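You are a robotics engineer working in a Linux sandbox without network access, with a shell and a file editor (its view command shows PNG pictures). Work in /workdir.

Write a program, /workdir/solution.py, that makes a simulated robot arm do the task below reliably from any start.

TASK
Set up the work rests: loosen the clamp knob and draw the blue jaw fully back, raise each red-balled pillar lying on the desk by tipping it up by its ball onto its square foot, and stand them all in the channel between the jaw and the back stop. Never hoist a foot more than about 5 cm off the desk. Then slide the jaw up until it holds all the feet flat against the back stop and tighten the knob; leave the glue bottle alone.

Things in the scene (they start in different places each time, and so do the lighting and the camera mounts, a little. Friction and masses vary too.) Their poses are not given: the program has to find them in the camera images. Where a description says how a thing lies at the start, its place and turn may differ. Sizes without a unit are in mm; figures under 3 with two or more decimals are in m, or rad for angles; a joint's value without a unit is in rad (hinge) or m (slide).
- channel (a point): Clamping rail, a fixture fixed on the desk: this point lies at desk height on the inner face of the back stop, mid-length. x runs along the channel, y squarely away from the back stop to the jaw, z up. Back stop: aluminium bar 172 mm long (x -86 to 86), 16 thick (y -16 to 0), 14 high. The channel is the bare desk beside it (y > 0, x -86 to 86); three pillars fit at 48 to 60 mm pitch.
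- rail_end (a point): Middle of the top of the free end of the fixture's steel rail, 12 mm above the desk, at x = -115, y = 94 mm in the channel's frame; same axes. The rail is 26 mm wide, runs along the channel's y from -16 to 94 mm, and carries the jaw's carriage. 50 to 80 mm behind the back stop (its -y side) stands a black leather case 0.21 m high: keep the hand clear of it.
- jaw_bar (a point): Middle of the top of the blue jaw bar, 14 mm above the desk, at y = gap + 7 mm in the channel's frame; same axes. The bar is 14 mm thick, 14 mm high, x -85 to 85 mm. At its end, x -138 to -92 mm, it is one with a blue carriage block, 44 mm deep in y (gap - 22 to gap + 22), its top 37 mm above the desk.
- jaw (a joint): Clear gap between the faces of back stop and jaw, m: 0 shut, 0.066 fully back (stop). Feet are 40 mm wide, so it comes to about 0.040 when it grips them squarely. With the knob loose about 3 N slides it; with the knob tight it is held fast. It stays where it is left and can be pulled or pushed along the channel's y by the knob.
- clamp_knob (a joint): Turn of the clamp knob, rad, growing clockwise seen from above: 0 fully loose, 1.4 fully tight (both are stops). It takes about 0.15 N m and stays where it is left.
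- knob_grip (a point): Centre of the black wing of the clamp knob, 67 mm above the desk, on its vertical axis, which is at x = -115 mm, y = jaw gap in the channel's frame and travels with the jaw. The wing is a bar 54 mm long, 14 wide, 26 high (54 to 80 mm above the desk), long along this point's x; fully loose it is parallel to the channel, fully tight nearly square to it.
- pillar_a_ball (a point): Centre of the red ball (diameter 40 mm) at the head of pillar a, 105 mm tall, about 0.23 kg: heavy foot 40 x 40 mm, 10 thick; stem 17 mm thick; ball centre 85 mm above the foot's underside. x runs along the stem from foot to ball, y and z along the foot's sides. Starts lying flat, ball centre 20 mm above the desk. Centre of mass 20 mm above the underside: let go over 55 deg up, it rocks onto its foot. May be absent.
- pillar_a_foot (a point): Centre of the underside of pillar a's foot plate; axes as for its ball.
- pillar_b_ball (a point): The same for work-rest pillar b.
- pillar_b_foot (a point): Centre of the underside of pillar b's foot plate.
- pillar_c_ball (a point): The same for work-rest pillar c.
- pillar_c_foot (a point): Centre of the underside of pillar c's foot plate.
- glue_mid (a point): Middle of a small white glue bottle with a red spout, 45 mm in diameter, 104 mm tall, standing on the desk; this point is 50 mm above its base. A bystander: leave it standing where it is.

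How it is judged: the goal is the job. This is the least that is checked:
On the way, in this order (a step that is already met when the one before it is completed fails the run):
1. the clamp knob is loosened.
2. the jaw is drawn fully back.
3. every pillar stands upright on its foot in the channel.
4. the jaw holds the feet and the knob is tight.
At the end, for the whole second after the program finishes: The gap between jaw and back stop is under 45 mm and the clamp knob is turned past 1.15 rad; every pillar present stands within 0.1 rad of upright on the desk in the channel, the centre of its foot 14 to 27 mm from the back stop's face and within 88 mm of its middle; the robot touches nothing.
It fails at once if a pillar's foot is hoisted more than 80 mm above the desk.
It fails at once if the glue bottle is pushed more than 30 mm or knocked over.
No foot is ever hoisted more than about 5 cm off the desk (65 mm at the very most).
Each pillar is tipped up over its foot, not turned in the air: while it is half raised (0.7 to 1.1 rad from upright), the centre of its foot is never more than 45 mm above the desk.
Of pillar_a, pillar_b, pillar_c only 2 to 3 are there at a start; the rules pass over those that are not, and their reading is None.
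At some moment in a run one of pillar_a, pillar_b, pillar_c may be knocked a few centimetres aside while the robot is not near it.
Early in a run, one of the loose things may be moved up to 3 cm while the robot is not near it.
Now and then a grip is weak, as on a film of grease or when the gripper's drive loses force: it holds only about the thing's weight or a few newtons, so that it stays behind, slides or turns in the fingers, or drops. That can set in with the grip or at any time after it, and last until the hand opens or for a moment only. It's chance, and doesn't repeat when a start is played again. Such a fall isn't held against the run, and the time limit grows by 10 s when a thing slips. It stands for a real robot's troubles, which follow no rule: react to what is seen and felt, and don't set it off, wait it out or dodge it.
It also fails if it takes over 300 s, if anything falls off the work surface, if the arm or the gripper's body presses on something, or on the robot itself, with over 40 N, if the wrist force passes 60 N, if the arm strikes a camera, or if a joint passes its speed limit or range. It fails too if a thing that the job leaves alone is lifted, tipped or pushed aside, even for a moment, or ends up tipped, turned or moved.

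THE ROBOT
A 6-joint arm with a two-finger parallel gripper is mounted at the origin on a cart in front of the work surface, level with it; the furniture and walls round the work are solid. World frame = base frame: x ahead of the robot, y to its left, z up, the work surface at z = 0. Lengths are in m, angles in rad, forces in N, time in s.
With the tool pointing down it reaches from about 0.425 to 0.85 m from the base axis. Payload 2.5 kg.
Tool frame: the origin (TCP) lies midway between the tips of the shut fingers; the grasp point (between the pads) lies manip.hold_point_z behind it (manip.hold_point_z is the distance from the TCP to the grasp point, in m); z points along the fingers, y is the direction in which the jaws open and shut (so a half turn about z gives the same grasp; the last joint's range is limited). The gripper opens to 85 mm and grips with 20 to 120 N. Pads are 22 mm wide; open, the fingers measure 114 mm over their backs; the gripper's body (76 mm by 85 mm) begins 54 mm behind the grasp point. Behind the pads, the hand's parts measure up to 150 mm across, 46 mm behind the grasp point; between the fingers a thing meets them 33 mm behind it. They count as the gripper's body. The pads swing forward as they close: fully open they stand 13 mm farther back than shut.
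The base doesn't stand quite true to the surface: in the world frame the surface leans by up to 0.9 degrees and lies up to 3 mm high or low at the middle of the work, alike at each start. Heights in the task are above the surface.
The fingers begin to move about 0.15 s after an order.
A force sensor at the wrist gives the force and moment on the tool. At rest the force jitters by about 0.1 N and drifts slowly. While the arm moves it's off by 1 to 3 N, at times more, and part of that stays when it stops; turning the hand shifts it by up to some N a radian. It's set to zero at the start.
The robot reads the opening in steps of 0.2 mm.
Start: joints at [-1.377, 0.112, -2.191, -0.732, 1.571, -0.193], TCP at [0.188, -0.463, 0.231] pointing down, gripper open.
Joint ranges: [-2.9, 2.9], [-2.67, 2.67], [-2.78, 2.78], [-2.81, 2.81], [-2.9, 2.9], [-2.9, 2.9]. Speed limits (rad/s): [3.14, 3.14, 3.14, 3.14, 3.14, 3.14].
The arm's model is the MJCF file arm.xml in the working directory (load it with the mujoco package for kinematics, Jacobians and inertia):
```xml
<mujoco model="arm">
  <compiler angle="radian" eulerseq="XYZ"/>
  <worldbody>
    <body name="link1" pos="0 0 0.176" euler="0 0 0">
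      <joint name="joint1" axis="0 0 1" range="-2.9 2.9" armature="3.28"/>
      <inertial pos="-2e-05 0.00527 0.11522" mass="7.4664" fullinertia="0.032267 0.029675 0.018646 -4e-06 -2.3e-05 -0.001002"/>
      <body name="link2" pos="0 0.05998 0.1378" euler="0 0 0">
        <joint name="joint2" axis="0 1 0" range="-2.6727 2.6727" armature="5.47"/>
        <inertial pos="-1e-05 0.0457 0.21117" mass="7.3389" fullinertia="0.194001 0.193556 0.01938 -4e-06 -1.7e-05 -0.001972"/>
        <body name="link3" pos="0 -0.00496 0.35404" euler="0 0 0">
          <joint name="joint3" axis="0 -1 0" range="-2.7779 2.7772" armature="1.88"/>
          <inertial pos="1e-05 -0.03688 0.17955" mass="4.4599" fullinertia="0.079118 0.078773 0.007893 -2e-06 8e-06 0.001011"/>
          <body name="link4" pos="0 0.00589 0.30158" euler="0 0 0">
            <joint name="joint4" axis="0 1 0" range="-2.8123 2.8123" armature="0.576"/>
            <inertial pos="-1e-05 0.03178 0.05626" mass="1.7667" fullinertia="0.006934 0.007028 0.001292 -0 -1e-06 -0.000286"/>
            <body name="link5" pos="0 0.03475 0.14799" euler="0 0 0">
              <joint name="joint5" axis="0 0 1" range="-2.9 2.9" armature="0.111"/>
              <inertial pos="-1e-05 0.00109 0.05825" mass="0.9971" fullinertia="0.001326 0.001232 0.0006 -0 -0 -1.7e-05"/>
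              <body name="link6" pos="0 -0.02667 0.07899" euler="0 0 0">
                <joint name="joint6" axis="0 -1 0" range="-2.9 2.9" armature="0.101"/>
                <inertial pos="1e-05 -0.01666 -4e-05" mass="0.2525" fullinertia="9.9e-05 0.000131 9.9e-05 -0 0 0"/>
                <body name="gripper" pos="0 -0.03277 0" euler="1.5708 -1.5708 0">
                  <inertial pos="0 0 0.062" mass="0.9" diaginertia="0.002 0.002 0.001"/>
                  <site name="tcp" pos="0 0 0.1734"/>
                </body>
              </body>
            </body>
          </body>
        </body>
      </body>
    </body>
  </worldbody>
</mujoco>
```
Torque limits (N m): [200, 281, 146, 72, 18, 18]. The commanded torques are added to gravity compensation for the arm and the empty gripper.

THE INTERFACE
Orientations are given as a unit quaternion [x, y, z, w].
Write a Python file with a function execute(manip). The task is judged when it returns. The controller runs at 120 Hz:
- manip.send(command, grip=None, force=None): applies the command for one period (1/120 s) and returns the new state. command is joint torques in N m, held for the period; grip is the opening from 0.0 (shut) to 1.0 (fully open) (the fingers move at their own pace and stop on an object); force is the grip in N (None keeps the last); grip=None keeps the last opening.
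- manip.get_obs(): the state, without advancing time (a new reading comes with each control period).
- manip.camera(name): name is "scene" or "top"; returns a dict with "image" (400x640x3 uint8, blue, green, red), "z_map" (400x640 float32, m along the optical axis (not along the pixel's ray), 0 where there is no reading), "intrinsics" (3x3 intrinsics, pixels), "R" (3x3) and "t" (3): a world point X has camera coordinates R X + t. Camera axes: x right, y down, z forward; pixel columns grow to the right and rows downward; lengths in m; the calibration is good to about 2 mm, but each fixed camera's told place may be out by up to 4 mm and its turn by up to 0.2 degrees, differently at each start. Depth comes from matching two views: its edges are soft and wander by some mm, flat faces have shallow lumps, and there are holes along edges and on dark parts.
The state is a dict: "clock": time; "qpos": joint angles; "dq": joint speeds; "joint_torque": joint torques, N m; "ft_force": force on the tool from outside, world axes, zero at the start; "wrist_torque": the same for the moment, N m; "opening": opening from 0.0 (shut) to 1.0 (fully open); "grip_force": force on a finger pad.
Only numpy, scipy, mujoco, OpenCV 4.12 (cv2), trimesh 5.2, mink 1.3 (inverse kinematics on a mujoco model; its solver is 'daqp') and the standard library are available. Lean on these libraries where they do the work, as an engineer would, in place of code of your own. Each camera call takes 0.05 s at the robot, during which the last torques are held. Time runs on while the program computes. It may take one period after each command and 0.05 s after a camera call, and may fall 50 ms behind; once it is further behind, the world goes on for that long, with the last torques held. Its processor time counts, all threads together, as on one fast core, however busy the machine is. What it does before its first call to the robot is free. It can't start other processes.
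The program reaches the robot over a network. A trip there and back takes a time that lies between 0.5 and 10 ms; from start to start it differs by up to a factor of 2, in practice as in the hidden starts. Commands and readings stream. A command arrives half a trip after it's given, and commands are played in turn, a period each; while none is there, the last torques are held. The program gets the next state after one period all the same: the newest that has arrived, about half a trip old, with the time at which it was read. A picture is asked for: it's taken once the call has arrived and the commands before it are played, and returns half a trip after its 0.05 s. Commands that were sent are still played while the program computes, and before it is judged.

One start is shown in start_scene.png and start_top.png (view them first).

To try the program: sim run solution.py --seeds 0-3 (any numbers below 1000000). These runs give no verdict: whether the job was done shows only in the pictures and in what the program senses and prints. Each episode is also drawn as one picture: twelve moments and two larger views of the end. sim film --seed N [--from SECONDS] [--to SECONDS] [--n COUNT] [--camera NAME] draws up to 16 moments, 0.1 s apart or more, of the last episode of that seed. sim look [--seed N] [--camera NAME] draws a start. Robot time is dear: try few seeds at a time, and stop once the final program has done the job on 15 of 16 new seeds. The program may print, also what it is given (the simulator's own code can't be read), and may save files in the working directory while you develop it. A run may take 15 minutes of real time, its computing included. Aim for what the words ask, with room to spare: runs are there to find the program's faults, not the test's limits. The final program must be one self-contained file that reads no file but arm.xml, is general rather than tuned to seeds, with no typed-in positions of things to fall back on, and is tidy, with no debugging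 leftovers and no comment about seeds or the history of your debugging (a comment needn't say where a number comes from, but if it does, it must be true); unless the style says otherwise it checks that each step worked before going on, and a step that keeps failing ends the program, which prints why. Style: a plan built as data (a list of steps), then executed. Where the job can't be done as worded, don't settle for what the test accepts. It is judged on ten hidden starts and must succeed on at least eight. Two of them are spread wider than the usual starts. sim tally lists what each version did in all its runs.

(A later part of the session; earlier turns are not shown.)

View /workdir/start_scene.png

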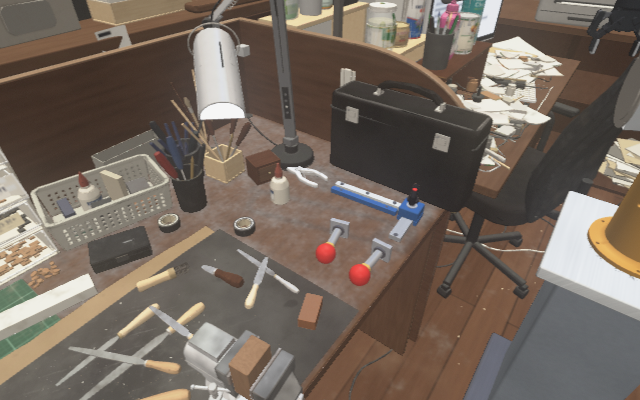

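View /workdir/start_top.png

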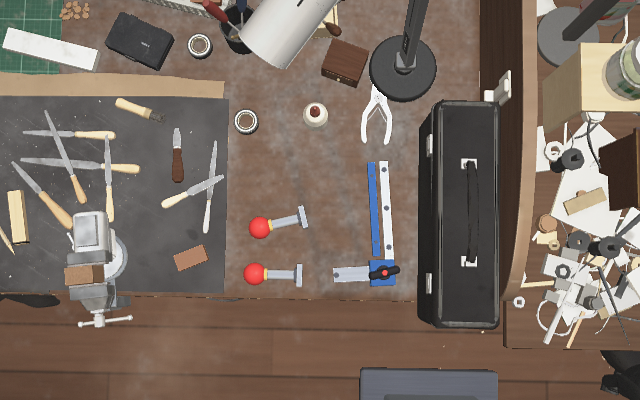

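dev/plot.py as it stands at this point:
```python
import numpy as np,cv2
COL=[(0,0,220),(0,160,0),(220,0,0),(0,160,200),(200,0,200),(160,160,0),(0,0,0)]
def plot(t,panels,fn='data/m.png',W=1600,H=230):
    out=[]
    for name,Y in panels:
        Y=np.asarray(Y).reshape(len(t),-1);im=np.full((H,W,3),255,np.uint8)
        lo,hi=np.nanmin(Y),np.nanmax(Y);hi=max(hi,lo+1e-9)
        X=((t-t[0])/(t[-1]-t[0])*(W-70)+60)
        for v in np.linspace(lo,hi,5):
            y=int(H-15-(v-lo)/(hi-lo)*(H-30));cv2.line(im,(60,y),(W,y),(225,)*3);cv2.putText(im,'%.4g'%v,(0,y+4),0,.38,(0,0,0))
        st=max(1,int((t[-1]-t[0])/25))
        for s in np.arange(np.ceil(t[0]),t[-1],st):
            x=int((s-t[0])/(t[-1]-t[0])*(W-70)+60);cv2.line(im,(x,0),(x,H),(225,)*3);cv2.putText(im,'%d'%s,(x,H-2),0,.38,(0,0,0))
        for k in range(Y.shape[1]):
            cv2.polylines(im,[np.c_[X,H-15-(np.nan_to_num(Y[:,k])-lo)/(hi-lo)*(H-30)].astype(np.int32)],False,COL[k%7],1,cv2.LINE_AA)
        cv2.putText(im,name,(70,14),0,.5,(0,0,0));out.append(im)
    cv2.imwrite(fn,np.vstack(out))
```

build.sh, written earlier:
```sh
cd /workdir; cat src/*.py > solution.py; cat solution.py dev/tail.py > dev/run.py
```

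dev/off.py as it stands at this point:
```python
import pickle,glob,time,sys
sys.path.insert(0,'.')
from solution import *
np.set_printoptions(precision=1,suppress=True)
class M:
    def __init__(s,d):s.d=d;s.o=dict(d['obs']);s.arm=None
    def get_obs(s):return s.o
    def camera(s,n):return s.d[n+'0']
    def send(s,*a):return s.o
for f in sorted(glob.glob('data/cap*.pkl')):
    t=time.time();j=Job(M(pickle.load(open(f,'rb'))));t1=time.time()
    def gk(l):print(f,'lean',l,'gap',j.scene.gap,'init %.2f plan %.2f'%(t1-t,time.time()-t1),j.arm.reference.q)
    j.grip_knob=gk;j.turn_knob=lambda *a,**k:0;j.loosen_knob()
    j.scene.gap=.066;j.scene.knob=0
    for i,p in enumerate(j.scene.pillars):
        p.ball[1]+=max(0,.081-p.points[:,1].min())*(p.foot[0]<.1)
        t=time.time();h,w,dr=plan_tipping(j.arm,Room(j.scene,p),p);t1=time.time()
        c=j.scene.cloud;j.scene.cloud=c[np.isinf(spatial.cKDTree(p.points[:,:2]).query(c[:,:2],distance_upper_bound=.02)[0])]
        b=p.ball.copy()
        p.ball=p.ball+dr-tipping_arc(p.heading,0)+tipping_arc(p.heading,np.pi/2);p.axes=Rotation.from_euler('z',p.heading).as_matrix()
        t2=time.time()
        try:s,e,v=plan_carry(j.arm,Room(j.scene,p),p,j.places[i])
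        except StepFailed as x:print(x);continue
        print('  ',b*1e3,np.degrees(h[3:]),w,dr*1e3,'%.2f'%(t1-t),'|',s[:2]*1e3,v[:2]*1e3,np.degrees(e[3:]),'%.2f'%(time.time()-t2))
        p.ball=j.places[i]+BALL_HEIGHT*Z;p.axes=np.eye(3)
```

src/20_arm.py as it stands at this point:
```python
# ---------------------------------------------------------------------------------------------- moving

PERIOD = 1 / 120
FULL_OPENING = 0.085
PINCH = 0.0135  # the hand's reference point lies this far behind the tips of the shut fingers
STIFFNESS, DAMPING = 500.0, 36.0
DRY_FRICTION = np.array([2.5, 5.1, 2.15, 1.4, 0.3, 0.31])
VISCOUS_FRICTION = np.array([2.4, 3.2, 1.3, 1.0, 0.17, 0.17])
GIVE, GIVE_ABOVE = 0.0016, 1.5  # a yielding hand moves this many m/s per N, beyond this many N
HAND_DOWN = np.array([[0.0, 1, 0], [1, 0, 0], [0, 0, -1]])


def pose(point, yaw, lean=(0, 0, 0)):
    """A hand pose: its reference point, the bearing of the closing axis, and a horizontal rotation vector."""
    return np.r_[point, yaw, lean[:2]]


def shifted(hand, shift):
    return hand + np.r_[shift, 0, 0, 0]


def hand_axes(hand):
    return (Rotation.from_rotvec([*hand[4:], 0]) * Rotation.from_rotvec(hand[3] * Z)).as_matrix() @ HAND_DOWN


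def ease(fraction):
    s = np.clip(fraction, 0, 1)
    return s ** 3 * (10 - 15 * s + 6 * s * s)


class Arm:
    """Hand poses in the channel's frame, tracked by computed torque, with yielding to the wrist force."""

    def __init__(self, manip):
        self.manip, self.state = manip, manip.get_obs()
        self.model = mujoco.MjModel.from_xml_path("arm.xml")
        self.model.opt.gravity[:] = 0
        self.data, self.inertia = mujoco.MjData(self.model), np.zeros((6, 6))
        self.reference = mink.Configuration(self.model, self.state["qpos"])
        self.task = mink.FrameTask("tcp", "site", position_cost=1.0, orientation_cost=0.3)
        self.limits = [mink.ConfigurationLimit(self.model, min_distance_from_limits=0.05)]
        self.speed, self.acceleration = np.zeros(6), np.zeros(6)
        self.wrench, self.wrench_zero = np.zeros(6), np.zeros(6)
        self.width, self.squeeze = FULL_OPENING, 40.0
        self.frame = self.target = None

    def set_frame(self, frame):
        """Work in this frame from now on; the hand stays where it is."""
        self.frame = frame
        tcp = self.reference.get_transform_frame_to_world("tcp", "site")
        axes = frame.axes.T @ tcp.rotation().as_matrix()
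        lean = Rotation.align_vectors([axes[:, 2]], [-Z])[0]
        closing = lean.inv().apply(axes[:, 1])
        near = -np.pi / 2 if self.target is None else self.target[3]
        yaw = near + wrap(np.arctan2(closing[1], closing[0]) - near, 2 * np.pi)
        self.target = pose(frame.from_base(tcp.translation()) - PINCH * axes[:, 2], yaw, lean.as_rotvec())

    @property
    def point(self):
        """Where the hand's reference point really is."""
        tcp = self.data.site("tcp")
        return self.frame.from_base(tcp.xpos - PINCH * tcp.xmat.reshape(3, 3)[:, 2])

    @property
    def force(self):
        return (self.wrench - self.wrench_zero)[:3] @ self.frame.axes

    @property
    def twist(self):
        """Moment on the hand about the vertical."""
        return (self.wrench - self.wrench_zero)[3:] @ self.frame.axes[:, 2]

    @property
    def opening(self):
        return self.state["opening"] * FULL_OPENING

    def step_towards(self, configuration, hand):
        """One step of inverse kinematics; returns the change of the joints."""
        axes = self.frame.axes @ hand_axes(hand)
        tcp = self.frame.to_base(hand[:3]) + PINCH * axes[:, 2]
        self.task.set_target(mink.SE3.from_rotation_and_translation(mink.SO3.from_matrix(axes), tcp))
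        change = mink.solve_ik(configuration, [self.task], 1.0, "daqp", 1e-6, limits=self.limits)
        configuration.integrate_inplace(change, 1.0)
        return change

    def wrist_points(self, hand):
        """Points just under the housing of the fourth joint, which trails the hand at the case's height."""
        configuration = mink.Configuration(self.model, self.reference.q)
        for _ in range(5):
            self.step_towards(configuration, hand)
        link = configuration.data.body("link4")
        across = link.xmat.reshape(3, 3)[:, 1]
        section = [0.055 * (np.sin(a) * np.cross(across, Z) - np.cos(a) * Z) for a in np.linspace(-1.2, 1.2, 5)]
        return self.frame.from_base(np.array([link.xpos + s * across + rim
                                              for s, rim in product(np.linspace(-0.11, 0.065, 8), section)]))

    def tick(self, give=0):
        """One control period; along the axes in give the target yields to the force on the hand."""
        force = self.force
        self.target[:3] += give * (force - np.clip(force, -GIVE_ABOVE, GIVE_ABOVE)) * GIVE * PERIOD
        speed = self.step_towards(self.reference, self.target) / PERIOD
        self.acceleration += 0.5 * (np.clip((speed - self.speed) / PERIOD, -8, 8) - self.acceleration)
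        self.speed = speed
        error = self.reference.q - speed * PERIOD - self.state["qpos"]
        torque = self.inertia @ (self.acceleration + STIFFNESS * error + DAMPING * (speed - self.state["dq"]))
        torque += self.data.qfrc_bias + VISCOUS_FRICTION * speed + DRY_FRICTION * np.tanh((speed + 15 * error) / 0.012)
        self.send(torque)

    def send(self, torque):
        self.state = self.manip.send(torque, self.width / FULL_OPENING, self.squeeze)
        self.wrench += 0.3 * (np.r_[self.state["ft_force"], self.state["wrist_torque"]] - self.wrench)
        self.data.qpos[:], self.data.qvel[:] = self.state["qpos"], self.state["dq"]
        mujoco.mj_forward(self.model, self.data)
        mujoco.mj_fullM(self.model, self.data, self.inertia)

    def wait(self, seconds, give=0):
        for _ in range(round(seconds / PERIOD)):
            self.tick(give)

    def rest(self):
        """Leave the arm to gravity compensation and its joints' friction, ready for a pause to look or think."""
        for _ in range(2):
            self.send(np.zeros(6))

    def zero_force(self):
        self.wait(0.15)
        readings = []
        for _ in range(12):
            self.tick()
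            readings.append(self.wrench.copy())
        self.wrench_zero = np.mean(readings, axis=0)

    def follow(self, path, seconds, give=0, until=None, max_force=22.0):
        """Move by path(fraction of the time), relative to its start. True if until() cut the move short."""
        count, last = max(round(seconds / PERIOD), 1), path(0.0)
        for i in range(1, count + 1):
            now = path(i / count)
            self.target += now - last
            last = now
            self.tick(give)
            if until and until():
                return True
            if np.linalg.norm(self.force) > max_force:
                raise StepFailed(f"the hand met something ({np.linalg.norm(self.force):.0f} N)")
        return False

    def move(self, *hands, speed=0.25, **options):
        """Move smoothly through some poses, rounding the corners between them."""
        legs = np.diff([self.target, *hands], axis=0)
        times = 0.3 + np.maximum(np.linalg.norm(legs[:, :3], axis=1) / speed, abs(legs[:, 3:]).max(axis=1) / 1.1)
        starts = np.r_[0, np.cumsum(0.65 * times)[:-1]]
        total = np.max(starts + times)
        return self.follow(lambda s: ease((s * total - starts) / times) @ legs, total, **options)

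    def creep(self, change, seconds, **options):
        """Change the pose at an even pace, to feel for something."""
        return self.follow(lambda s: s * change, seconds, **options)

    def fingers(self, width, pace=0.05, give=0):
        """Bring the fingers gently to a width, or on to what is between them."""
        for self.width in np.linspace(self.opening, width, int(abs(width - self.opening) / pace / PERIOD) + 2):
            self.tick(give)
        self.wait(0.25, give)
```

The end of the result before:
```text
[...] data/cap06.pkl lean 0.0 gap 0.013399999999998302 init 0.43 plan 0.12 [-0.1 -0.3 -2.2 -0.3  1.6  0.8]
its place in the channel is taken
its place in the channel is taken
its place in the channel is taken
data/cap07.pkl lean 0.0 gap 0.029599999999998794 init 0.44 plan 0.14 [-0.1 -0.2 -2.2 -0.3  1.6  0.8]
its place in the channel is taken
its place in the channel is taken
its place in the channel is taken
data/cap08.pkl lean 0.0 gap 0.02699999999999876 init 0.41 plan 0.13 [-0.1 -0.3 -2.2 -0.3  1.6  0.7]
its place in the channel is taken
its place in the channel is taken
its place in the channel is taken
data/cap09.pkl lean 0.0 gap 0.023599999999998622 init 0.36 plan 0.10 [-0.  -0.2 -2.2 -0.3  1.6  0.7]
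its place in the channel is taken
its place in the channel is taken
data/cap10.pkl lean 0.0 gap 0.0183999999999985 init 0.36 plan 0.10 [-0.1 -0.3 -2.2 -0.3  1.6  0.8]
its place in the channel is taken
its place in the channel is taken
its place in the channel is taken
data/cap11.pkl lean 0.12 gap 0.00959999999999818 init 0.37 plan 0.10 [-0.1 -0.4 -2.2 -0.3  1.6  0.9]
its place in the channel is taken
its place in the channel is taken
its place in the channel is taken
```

```bash
cd /workdir; sed -i 's/    j.scene.gap=.066;j.scene.knob=0/    j.scene.gap=.066;j.scene.knob=0;c=j.scene.cloud;j.scene.cloud=c[~((abs(c[:,0]+.03)<.13)\&(abs(c[:,1]-.025)<.055)\&(c[:,2]>.004))]/' dev/off.py; python dev/off.py
```

```text
data/cap00.pkl lean 0.0 gap 0.02519999999999857 init 0.33 plan 0.10 [-0.1 -0.4 -2.2 -0.3  1.6  0.9]
   [ -3.1 168.8  20.3] [-166.7  -20.1   -4.7] 0.054 [ 8.  53.3  0. ] 0.21 | [ 29.  119.8] [32.  74.9] [-90.   0.   0.] 0.18
   [-101.1  213.1   19.7] [-156.9   -0.    -0. ] 0.054 [9.2 3.9 0. ] 0.21 | [-50.7 120.4] [-34.9  75.2] [-90.   0.   0.] 0.18
data/cap01.pkl lean 0.0 gap 0.01359999999999835 init 0.32 plan 0.09 [-0.  -0.2 -2.1 -0.4  1.6  0.7]
   [ 15.4 168.3  19.9] [-176.   -0.   -0.] 0.054 [26.5 52.   0. ] 0.21 | [ 49.1 115.5] [42.1 72.8] [-90.   0.   0.] 0.17
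   [-53.3 167.4  20.1] [-178.3   -0.    -0. ] 0.054 [-1.8 60.   0. ] 0.22 | [-51.9 122.5] [-35.5  76.2] [-90.   0.   0.] 0.19
data/cap02.pkl lean 0.0 gap 0.007199999999998166 init 0.35 plan 0.10 [-0.  -0.2 -2.1 -0.3  1.6  0.9]
   [ 60.3 168.8  20.1] [-166.9   -0.    -0. ] 0.054 [ 8.1 53.2  0. ] 0.22 | [ 92.2 119.8] [77.1 74.9] [-90.   0.   0.] 0.13
   [-18.4 179.2  20. ] [-158.9   -0.    -0. ] 0.054 [-5.  40.9  0. ] 0.15 | [ 14.3 122.1] [10. 95.] [-90.   0.   0.] 0.13
   [-136.9  191.7   20.6] [-160.   -0.   -0.] 0.054 [30.7 32.5  0. ] 0.15 | [-70.2 125.5] [-50. 110.] [-90.   0.   0.] 0.13
data/cap03.pkl lean 0.0 gap 0.020999999999998575 init 0.23 plan 0.07 [-0.1 -0.3 -2.2 -0.3  1.6  0.8]
   [-32.8 223.8  19.9] [-0.1  0.  -0. ] 0.054 [-0.  0.  0.] 0.16 | [-32.9 118.8] [ 1.1 74.4] [-90.   0.   0.] 0.13
   [-131.6  219.8   20.1] [-150.2   -0.    -0. ] 0.054 [-0. -0.  0.] 0.15 | [-79.5 128.7] [-35.  80.] [-90.   0.   0.] 0.13
data/cap04.pkl lean 0.0 gap 0.02059999999999853 init 0.28 plan 0.10 [ 0.1 -0.3 -2.2 -0.4  1.6  1. ]
   [ 27.  171.7  19.7] [-150.5   -0.    -0. ] 0.054 [34.8 19.7  0. ] 0.22 | [113.5 100. ] [74.2 65. ] [-90.   0.   0.] 0.23
   [-74.4 168.8  20.3] [-170.1   -0.    -0. ] 0.054 [11.1 52.7  0. ] 0.25 | [-45.2 118.1] [-35.  80.] [-90.   0.   0.] 0.22
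data/cap05.pkl lean 0.24 gap 0.008599999999998137 init 0.40 plan 0.12 [-0.1 -0.3 -2.2 -0.3  1.6  0.7]
   [ 47.2 204.7  19.8] [-18.   0.  -0.] 0.054 [ 6.2 19.   0. ] 0.24 | [ 21.  123.8] [41.5 76.9] [-90.   0.   0.] 0.22
   [-46.7 236.8  19.9] [-169.1   -0.    -0. ] 0.054 [-0. -0.  0.] 0.25 | [-26.8 133.7] [-20.  95.] [-90.   0.   0.] 0.23
   [-115.2  232.2   20.2] [-1.1  0.  -0. ] 0.054 [ 0.2 10.   0. ] 0.25 | [-117.1  137.2] [-50. 140.] [-90.   0.   0.] 0.22
data/cap06.pkl lean 0.0 gap 0.013399999999998302 init 0.41 plan 0.11 [-0.1 -0.3 -2.2 -0.3  1.6  0.8]
   [ 60.9 169.2  20.5] [-169.2  -11.3   -2.1] 0.054 [35.6 27.1  0. ] 0.27 | [114.5  92.8] [87.5 61.4] [-90.   -0.   11.5] 0.22
   [-26.2 181.8  20. ] [ -3.6 -11.4   0.7] 0.054 [12.5 39.3  0. ] 0.26 | [-20.4 116.3] [-20. 110.] [-90.   0.   0.] 0.22
   [-86.6 220.1  19.8] [-2.2  0.  -0. ] 0.054 [ 0.8 20.   0. ] 0.19 | [-89.8 135.2] [-50. 125.] [-90.   0.   0.] 0.16
data/cap07.pkl lean 0.0 gap 0.029599999999998794 init 0.44 plan 0.11 [-0.1 -0.2 -2.2 -0.3  1.6  0.8]
   [ 31.8 176.3  20.4] [-16.6 -11.    3.3] 0.054 [14.3 47.9  0. ] 0.26 | [ 16.1 123.6] [39.  76.8] [-90.   0.   0.] 0.29
   [-47.2 221.9  20. ] [-177.2   -0.    -0. ] 0.054 [-0. -0.  0.] 0.26 | [-42.1 117. ] [-20.  80.] [-90.   0.   0.] 0.28
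   [-117.8  239.4   19.6] [-0.9  0.  -0. ] 0.054 [-0.  0.  0.] 0.26 | [-119.3  134.5] [-35. 125.] [-90.   0.   0.] 0.26
data/cap08.pkl lean 0.0 gap 0.02699999999999876 init 0.47 plan 0.09 [-0.1 -0.3 -2.2 -0.3  1.6  0.7]
   [111.7 153.8  20.4] [ -3.6 -11.4   0.7] 0.054 [21.2 18.7  0. ] 0.29 | [124.8  67.8] [92.6 48.9] [-90.   -0.   11.5] 0.25
   [ 49.2 208.8  19.8] [-12.2   0.   -0. ] 0.054 [ 4.2 19.6  0. ] 0.27 | [ 31.3 125.7] [10. 80.] [-90.   0.   0.] 0.21
   [-31.9 212.1  20. ] [-175.9   -0.    -0. ] 0.054 [-0.7 10.   0. ] 0.29 | [-25.1 117.4] [-50.  65.] [-90.   0.   0.] 0.21
data/cap09.pkl lean 0.0 gap 0.023599999999998622 init 0.41 plan 0.12 [-0.  -0.2 -2.2 -0.3  1.6  0.7]
   [-11.6 183.5  20.1] [-170.1   -0.    -0. ] 0.054 [-6.9 39.4  0. ] 0.30 | [ -0.5 119.5] [17.3 74.7] [-90.   0.   0.] 0.23
   [-95.1 223.5  19.9] [-168.1   -0.    -0. ] 0.054 [9.8 2.1 0. ] 0.28 | [-63.7 122.8] [-41.4  76.4] [-90.   0.   0.] 0.22
data/cap10.pkl lean 0.0 gap 0.0183999999999985 init 0.44 plan 0.11 [-0.1 -0.3 -2.2 -0.3  1.6  0.8]
   [ 28.8 233.9  20.2] [-163.2   -0.    -0. ] 0.054 [-0. -0.  0.] 0.30 | [ 59.2 133.4] [60.6 81.7] [-90.   0.   0.] 0.15
   [-65.9 193.9  20.1] [-156.8   -0.    -0. ] 0.054 [10.5 26.3  0. ] 0.21 | [-14.  123.7] [-3.  76.8] [-90.   0.   0.] 0.16
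   [-133.1  228.    19.8] [-169.   -0.   -0.] 0.054 [-1.9  9.8  0. ] 0.17 | [-115.   134.8] [-50. 140.] [-90.   0.   0.] 0.16
data/cap11.pkl lean 0.12 gap 0.00959999999999818 init 0.30 plan 0.08 [-0.1 -0.4 -2.2 -0.3  1.6  0.9]
   [ 81.  206.8  19.6] [-164.   -0.   -0.] 0.054 [9.6 2.8 0. ] 0.17 | [118.  108.1] [89.2 69.1] [-90.   -0.   11.5] 0.15
   [-31.1 231.1  20. ] [-173.6   -0.    -0. ] 0.054 [-0. -0.  0.] 0.18 | [-19.4 126.8] [-20. 110.] [-90.   0.   0.] 0.15
   [-126.7  196.5   20.4] [-166.2   -0.    -0. ] 0.054 [ 0.2 41.2  0. ] 0.17 | [-101.5  135.7] [-35. 110.] [-90.   0.   0.] 0.19
```

```bash
cd /workdir; cat > dev/l.py <<'E'
import pickle,sys,glob,os,numpy as np
from plot import plot
f=sys.argv[1] if sys.argv[1]!='-' else max(glob.glob('data/run_*'),key=os.path.getmtime)
L,_=pickle.load(open(f,'rb'))
a,b=(float(x) for x in sys.argv[2:4]) if len(sys.argv)>2 else (0,999)
L=L[(L[:,0]>a)&(L[:,0]<b)]
plot(L[:,0],[('pos',L[:,7:10]*1e3),('err',np.clip((L[:,1:4]-L[:,7:10])*1e3,-4,4)),('ang',L[:,4:7]),('F',L[:,10:13]),('M',L[:,13:16]),('open,grip',np.c_[L[:,16]*1e3,L[:,17]])])
E
time sim run dev/run.py --seeds 0; python dev/l.py -
```

View /workdir/data/m.png

```text
seed 0: stopped at 17.72 s: the force at the wrist passed 60 N (17.72 s, 0.21 s of it while the program computed)
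  peaks (forces smoothed over 0.04 s; joint_speed as a share of its limit): {'wrist_N': 61.9, 'joint_speed': 0.65}
  printed:
       see gap 25.2 knob 1.41 [ -3.  159.9  20.2] h103 l93 s-22| [-100.9  213.1   19.7] h113 l91 s32|
       see gap 25.2 knob 1.41 [ -3.  159.9  20.2] h103 l93 s-14| [-100.9  213.1   19.7] h113 l91 s32|
      3.9 s  loosen the knob
       room 23.9 cost 0.0 between the knob and the case
       felt top of the knob -1.7
       felt side of the wing -0.8
     14.1 s  draw the jaw back
       slid to 65.7
    log /workdir/data/run_2202445.pkl
seed 0 drawn, picture: /workdir/pics/film_14_0.png
1 run

real	0m45.954s
user	0m0.031s
sys	0m0.011s
```

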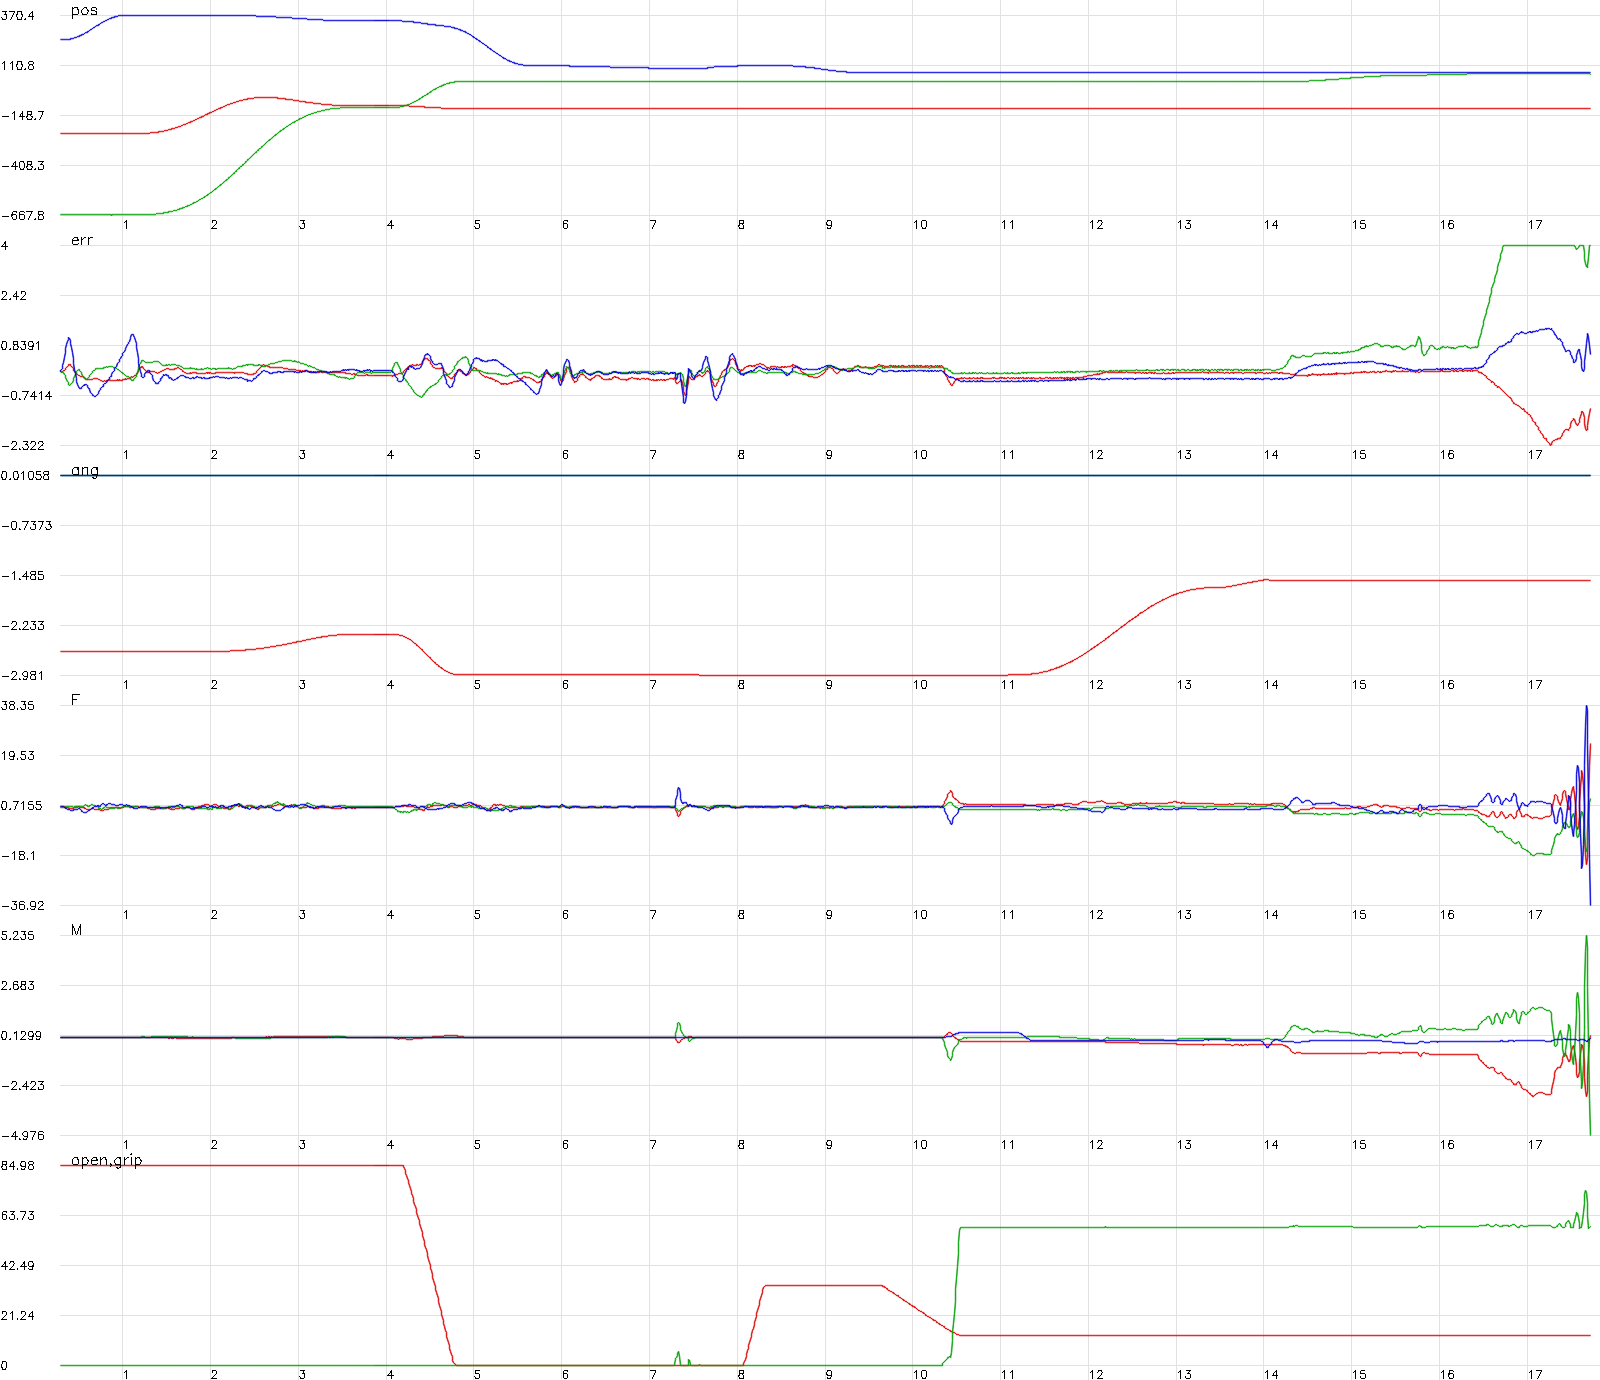

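```bash
cd /workdir; python - <<'E'
s=open('src/20_arm.py').read()
s=s.replace("""        force = self.force
        self.target[:3] += give * (force - np.clip(force, -GIVE_ABOVE, GIVE_ABOVE)) * GIVE * PERIOD
        speed = self.step_towards(self.reference, self.target) / PERIOD
""","""        speed = self.step_towards(self.reference, self.target) / PERIOD
        if np.any(give):  # kept out of the speed fed forward, which would make a stiff contact ring
            force = self.force
            self.target[:3] += give * (force - np.clip(force, -GIVE_ABOVE, GIVE_ABOVE)) * GIVE * PERIOD
            self.step_towards(self.reference, self.target)
""").replace("0.0016, 1.5","0.0011, 1.5")
open('src/20_arm.py','w').write(s)
E
sh build.sh; time sim run dev/run.py --seeds 0; python dev/l.py - 6 60
```

View /workdir/data/m.png

```text
seed 0: stopped at 117.32 s: the program stopped with an error, or used up its computing time (117.32 s, 1.68 s of it while the program computed)
  peaks (forces smoothed over 0.04 s; joint_speed as a share of its limit): {'wrist_N': 19.25, 'joint_speed': 0.65}
  printed:
    Traceback (most recent call last):
      File "/workdir/dev/run.py", line 1014, in execute
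        pickle.dump((np.array(LOG),LOOKS),open(fn,'wb'))
        ~~~~~~~~~~~^^^^^^^^^^^^^^^^^^^^^^^^^^^^^^^^^^^^^
    OSError: [Errno 27] File too large
       see gap 25.2 knob 1.41 [ -3.  159.9  20.2] h103 l93 s-22| [-100.9  213.1   19.7] h113 l91 s32|
       see gap 25.2 knob 1.41 [ -3.  159.9  20.2] h103 l93 s-12| [-100.9  213.1   19.7] h113 l91 s32|
      3.8 s  loosen the knob
       room 23.9 cost 0.0 between the knob and the case
       felt top of the knob -1.7
       felt side of the wing -0.8
     14.1 s  draw the jaw back
       slid to 65.8
       see gap 65.6 knob -0.01 [  4.6 166.9  20.2] h98 l89 s-2| [-100.9  213.1   19.7] h113 l91 s32|
       felt jaw fully back -0.2
       see gap 65.7 knob -0.01 [  4.7 166.9  20.2] h98 l89 s-2| [-100.9  213.1   19.7] h113 l91 s32|
     21.1 s  tip up pillar 1
       room 15.0 cost 0.8 for the fingers round the ball
       tip lean [-171.6  -11.3   -1.7] drag [22.4 53.8  0. ]
       see gap 44.6 knob 0.00 [ 42.9 117.3  77. ] h92 l28 s2| [-100.9  213.1   19.7] h113 l91 s32|
     34.4 s  draw the jaw back
       slid to 66.2
       see gap 65.7 knob -0.01 [ 42.8 166.5  20.2] h92 l89 s39| [-100.9  213.1   19.6] h113 l91 s32|
       felt jaw fully back 0.2
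       see gap 65.7 knob -0.01 [ 42.8 166.5  20.2] h92 l89 s24| [-100.9  213.1   19.7] h113 l91 s32|
     45.4 s  tip up pillar 1
       room 28.6 cost 0.8 for the fingers round the ball
       tip lean [-178.3  -11.5   -0.3] drag [-1.8 60.   0. ]
       see gap 49.4 knob 0.01 [-31.9  92.6  84.9] h135 l1 s11| [-100.9  213.1   19.7] h113 l95 s-32|
     58.7 s  draw the jaw back
       slid to 66.0
       see gap 65.6 knob 0.00 [-32.4  99.8  84.7] h135 l1 s17| [-100.9  213.1   19.6] h113 l95 s-30|
       felt jaw fully back 0.0
       see gap 65.6 knob 0.00 [-32.4  99.8  84.6] h154 l1 s16| [-100.9  213.    19.7] h113 l95 s-30|
     69.5 s  stand pillar 1 in the channel
       room 14.3 cost 0.0 for the hand at the pillar or at its place
       see gap 65.6 knob 0.00 [34.9 29.2 86.1] h145 l3 s-25| [-100.9  213.1   19.7] h113 l91 s32|
             failed: the cameras do not show its result
     80.8 s  tip up pillar 2
       room 39.0 cost 0.0 for the fingers round the ball
       tip lean [-156.9   -0.    -0. ] drag [9.2 3.9 0. ]
       see gap 53.9 knob 0.00 [34.9 29.2 86.1] h157 l2 s-25| [-50.1 122.8  81.3] h109 l29 s6|
     92.7 s  draw the jaw back
       slid to 66.0
       see gap 65.6 knob 0.00 [34.9 29.2 86.1] h142 l3 s-27| [-35.2 128.4  84.4] h89 l28 s2|
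       felt jaw fully back 0.0
       see gap 65.6 knob 0.00 [34.9 29.2 86.1] h142 l3 s-27| [-35.2 128.4  84.5] h89 l28 s2|
    103.3 s  stand pillar 2 in the channel
       room 22.5 cost 0.0 for the hand at the pillar or at its place
       see gap 65.6 knob 0.00 [34.9 29.2 85.8] h-12 l23 s3| [-18.8  48.5  86.2] h140 l17 s-29|
             failed: the cameras do not show its result
    114.3 s  stand pillar 1 in the channel
       room 14.3 cost 0.0 for the hand at the pillar or at its place
       see gap 65.7 knob 0.00 [34.9 29.2 85.8] h-12 l23 s3| [-18.9  48.5  86.2] h140 l17 s-29|
             failed: its place in the channel is taken
    114.7 s  stand pillar 2 in the channel
       room 22.5 cost 0.0 for the hand at the pillar or at its place
       see gap 65.6 knob 0.00 [34.9 29.2 85.8] h-12 l23 s3| [-18.8  48.5  86.2] h140 l17 s-29|
             failed: its place in the channel is taken
    115.1 s  stand pillar 1 in the channel
       room 14.3 cost 0.0 for the hand at the pillar or at its place
       see gap 65.6 knob 0.00 [34.9 29.2 85.8] h-12 l23 s3| [-18.8  48.5  86.2] h140 l17 s-29|
             failed: its place in the channel is taken
    115.5 s  stand pillar 2 in the channel
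       room 22.5 cost 0.0 for the hand at the pillar or at its place
       see gap 65.6 knob 0.00 [34.9 29.2 85.8] h-12 l23 s3| [-18.9  48.5  86.2] h140 l17 s-29|
             failed: its place in the channel is taken
    116.0 s  stand pillar 1 in the channel
       room 14.3 cost 0.0 for the hand at the pillar or at its place
       see gap 65.6 knob 0.00 [34.9 29.2 85.8] h-12 l23 s3| [-18.9  48.5  86.2] h140 l17 s-29|
             failed: its place in the channel is taken
    116.4 s  stand pillar 2 in the channel
       room 22.5 cost 0.0 for the hand at the pillar or at its place
       see gap 65.6 knob 0.00 [34.9 29.2 85.8] h-12 l23 s3| [-18.9  48.5  86.2] h140 l17 s-29|
             failed: its place in the channel is taken
    116.8 s  stand pillar 1 in the channel
       room 14.3 cost 0.0 for the hand at the pillar or at its place
       see gap 65.6 knob 0.00 [34.9 29.2 85.8] h-12 l23 s3| [-18.9  48.5  86.3] h139 l17 s-29|
             failed: its place in the channel is taken
    Stopped: 'stand pillar 1 in the channel' failed 5 times, at last because its place in the channel is taken.
    log /workdir/data/run_2205323.pkl
seed 0 drawn, picture: /workdir/pics/film_15_0.png
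1 run

real	4m31.946s
user	0m0.041s
sys	0m0.011s
Traceback (most recent call last):
  File "/workdir/dev/l.py", line 4, in <module>
    L,_=pickle.load(open(f,'rb'))
        ~~~~~~~~~~~^^^^^^^^^^^^^^
_pickle.UnpicklingError: pickle data was truncated
```

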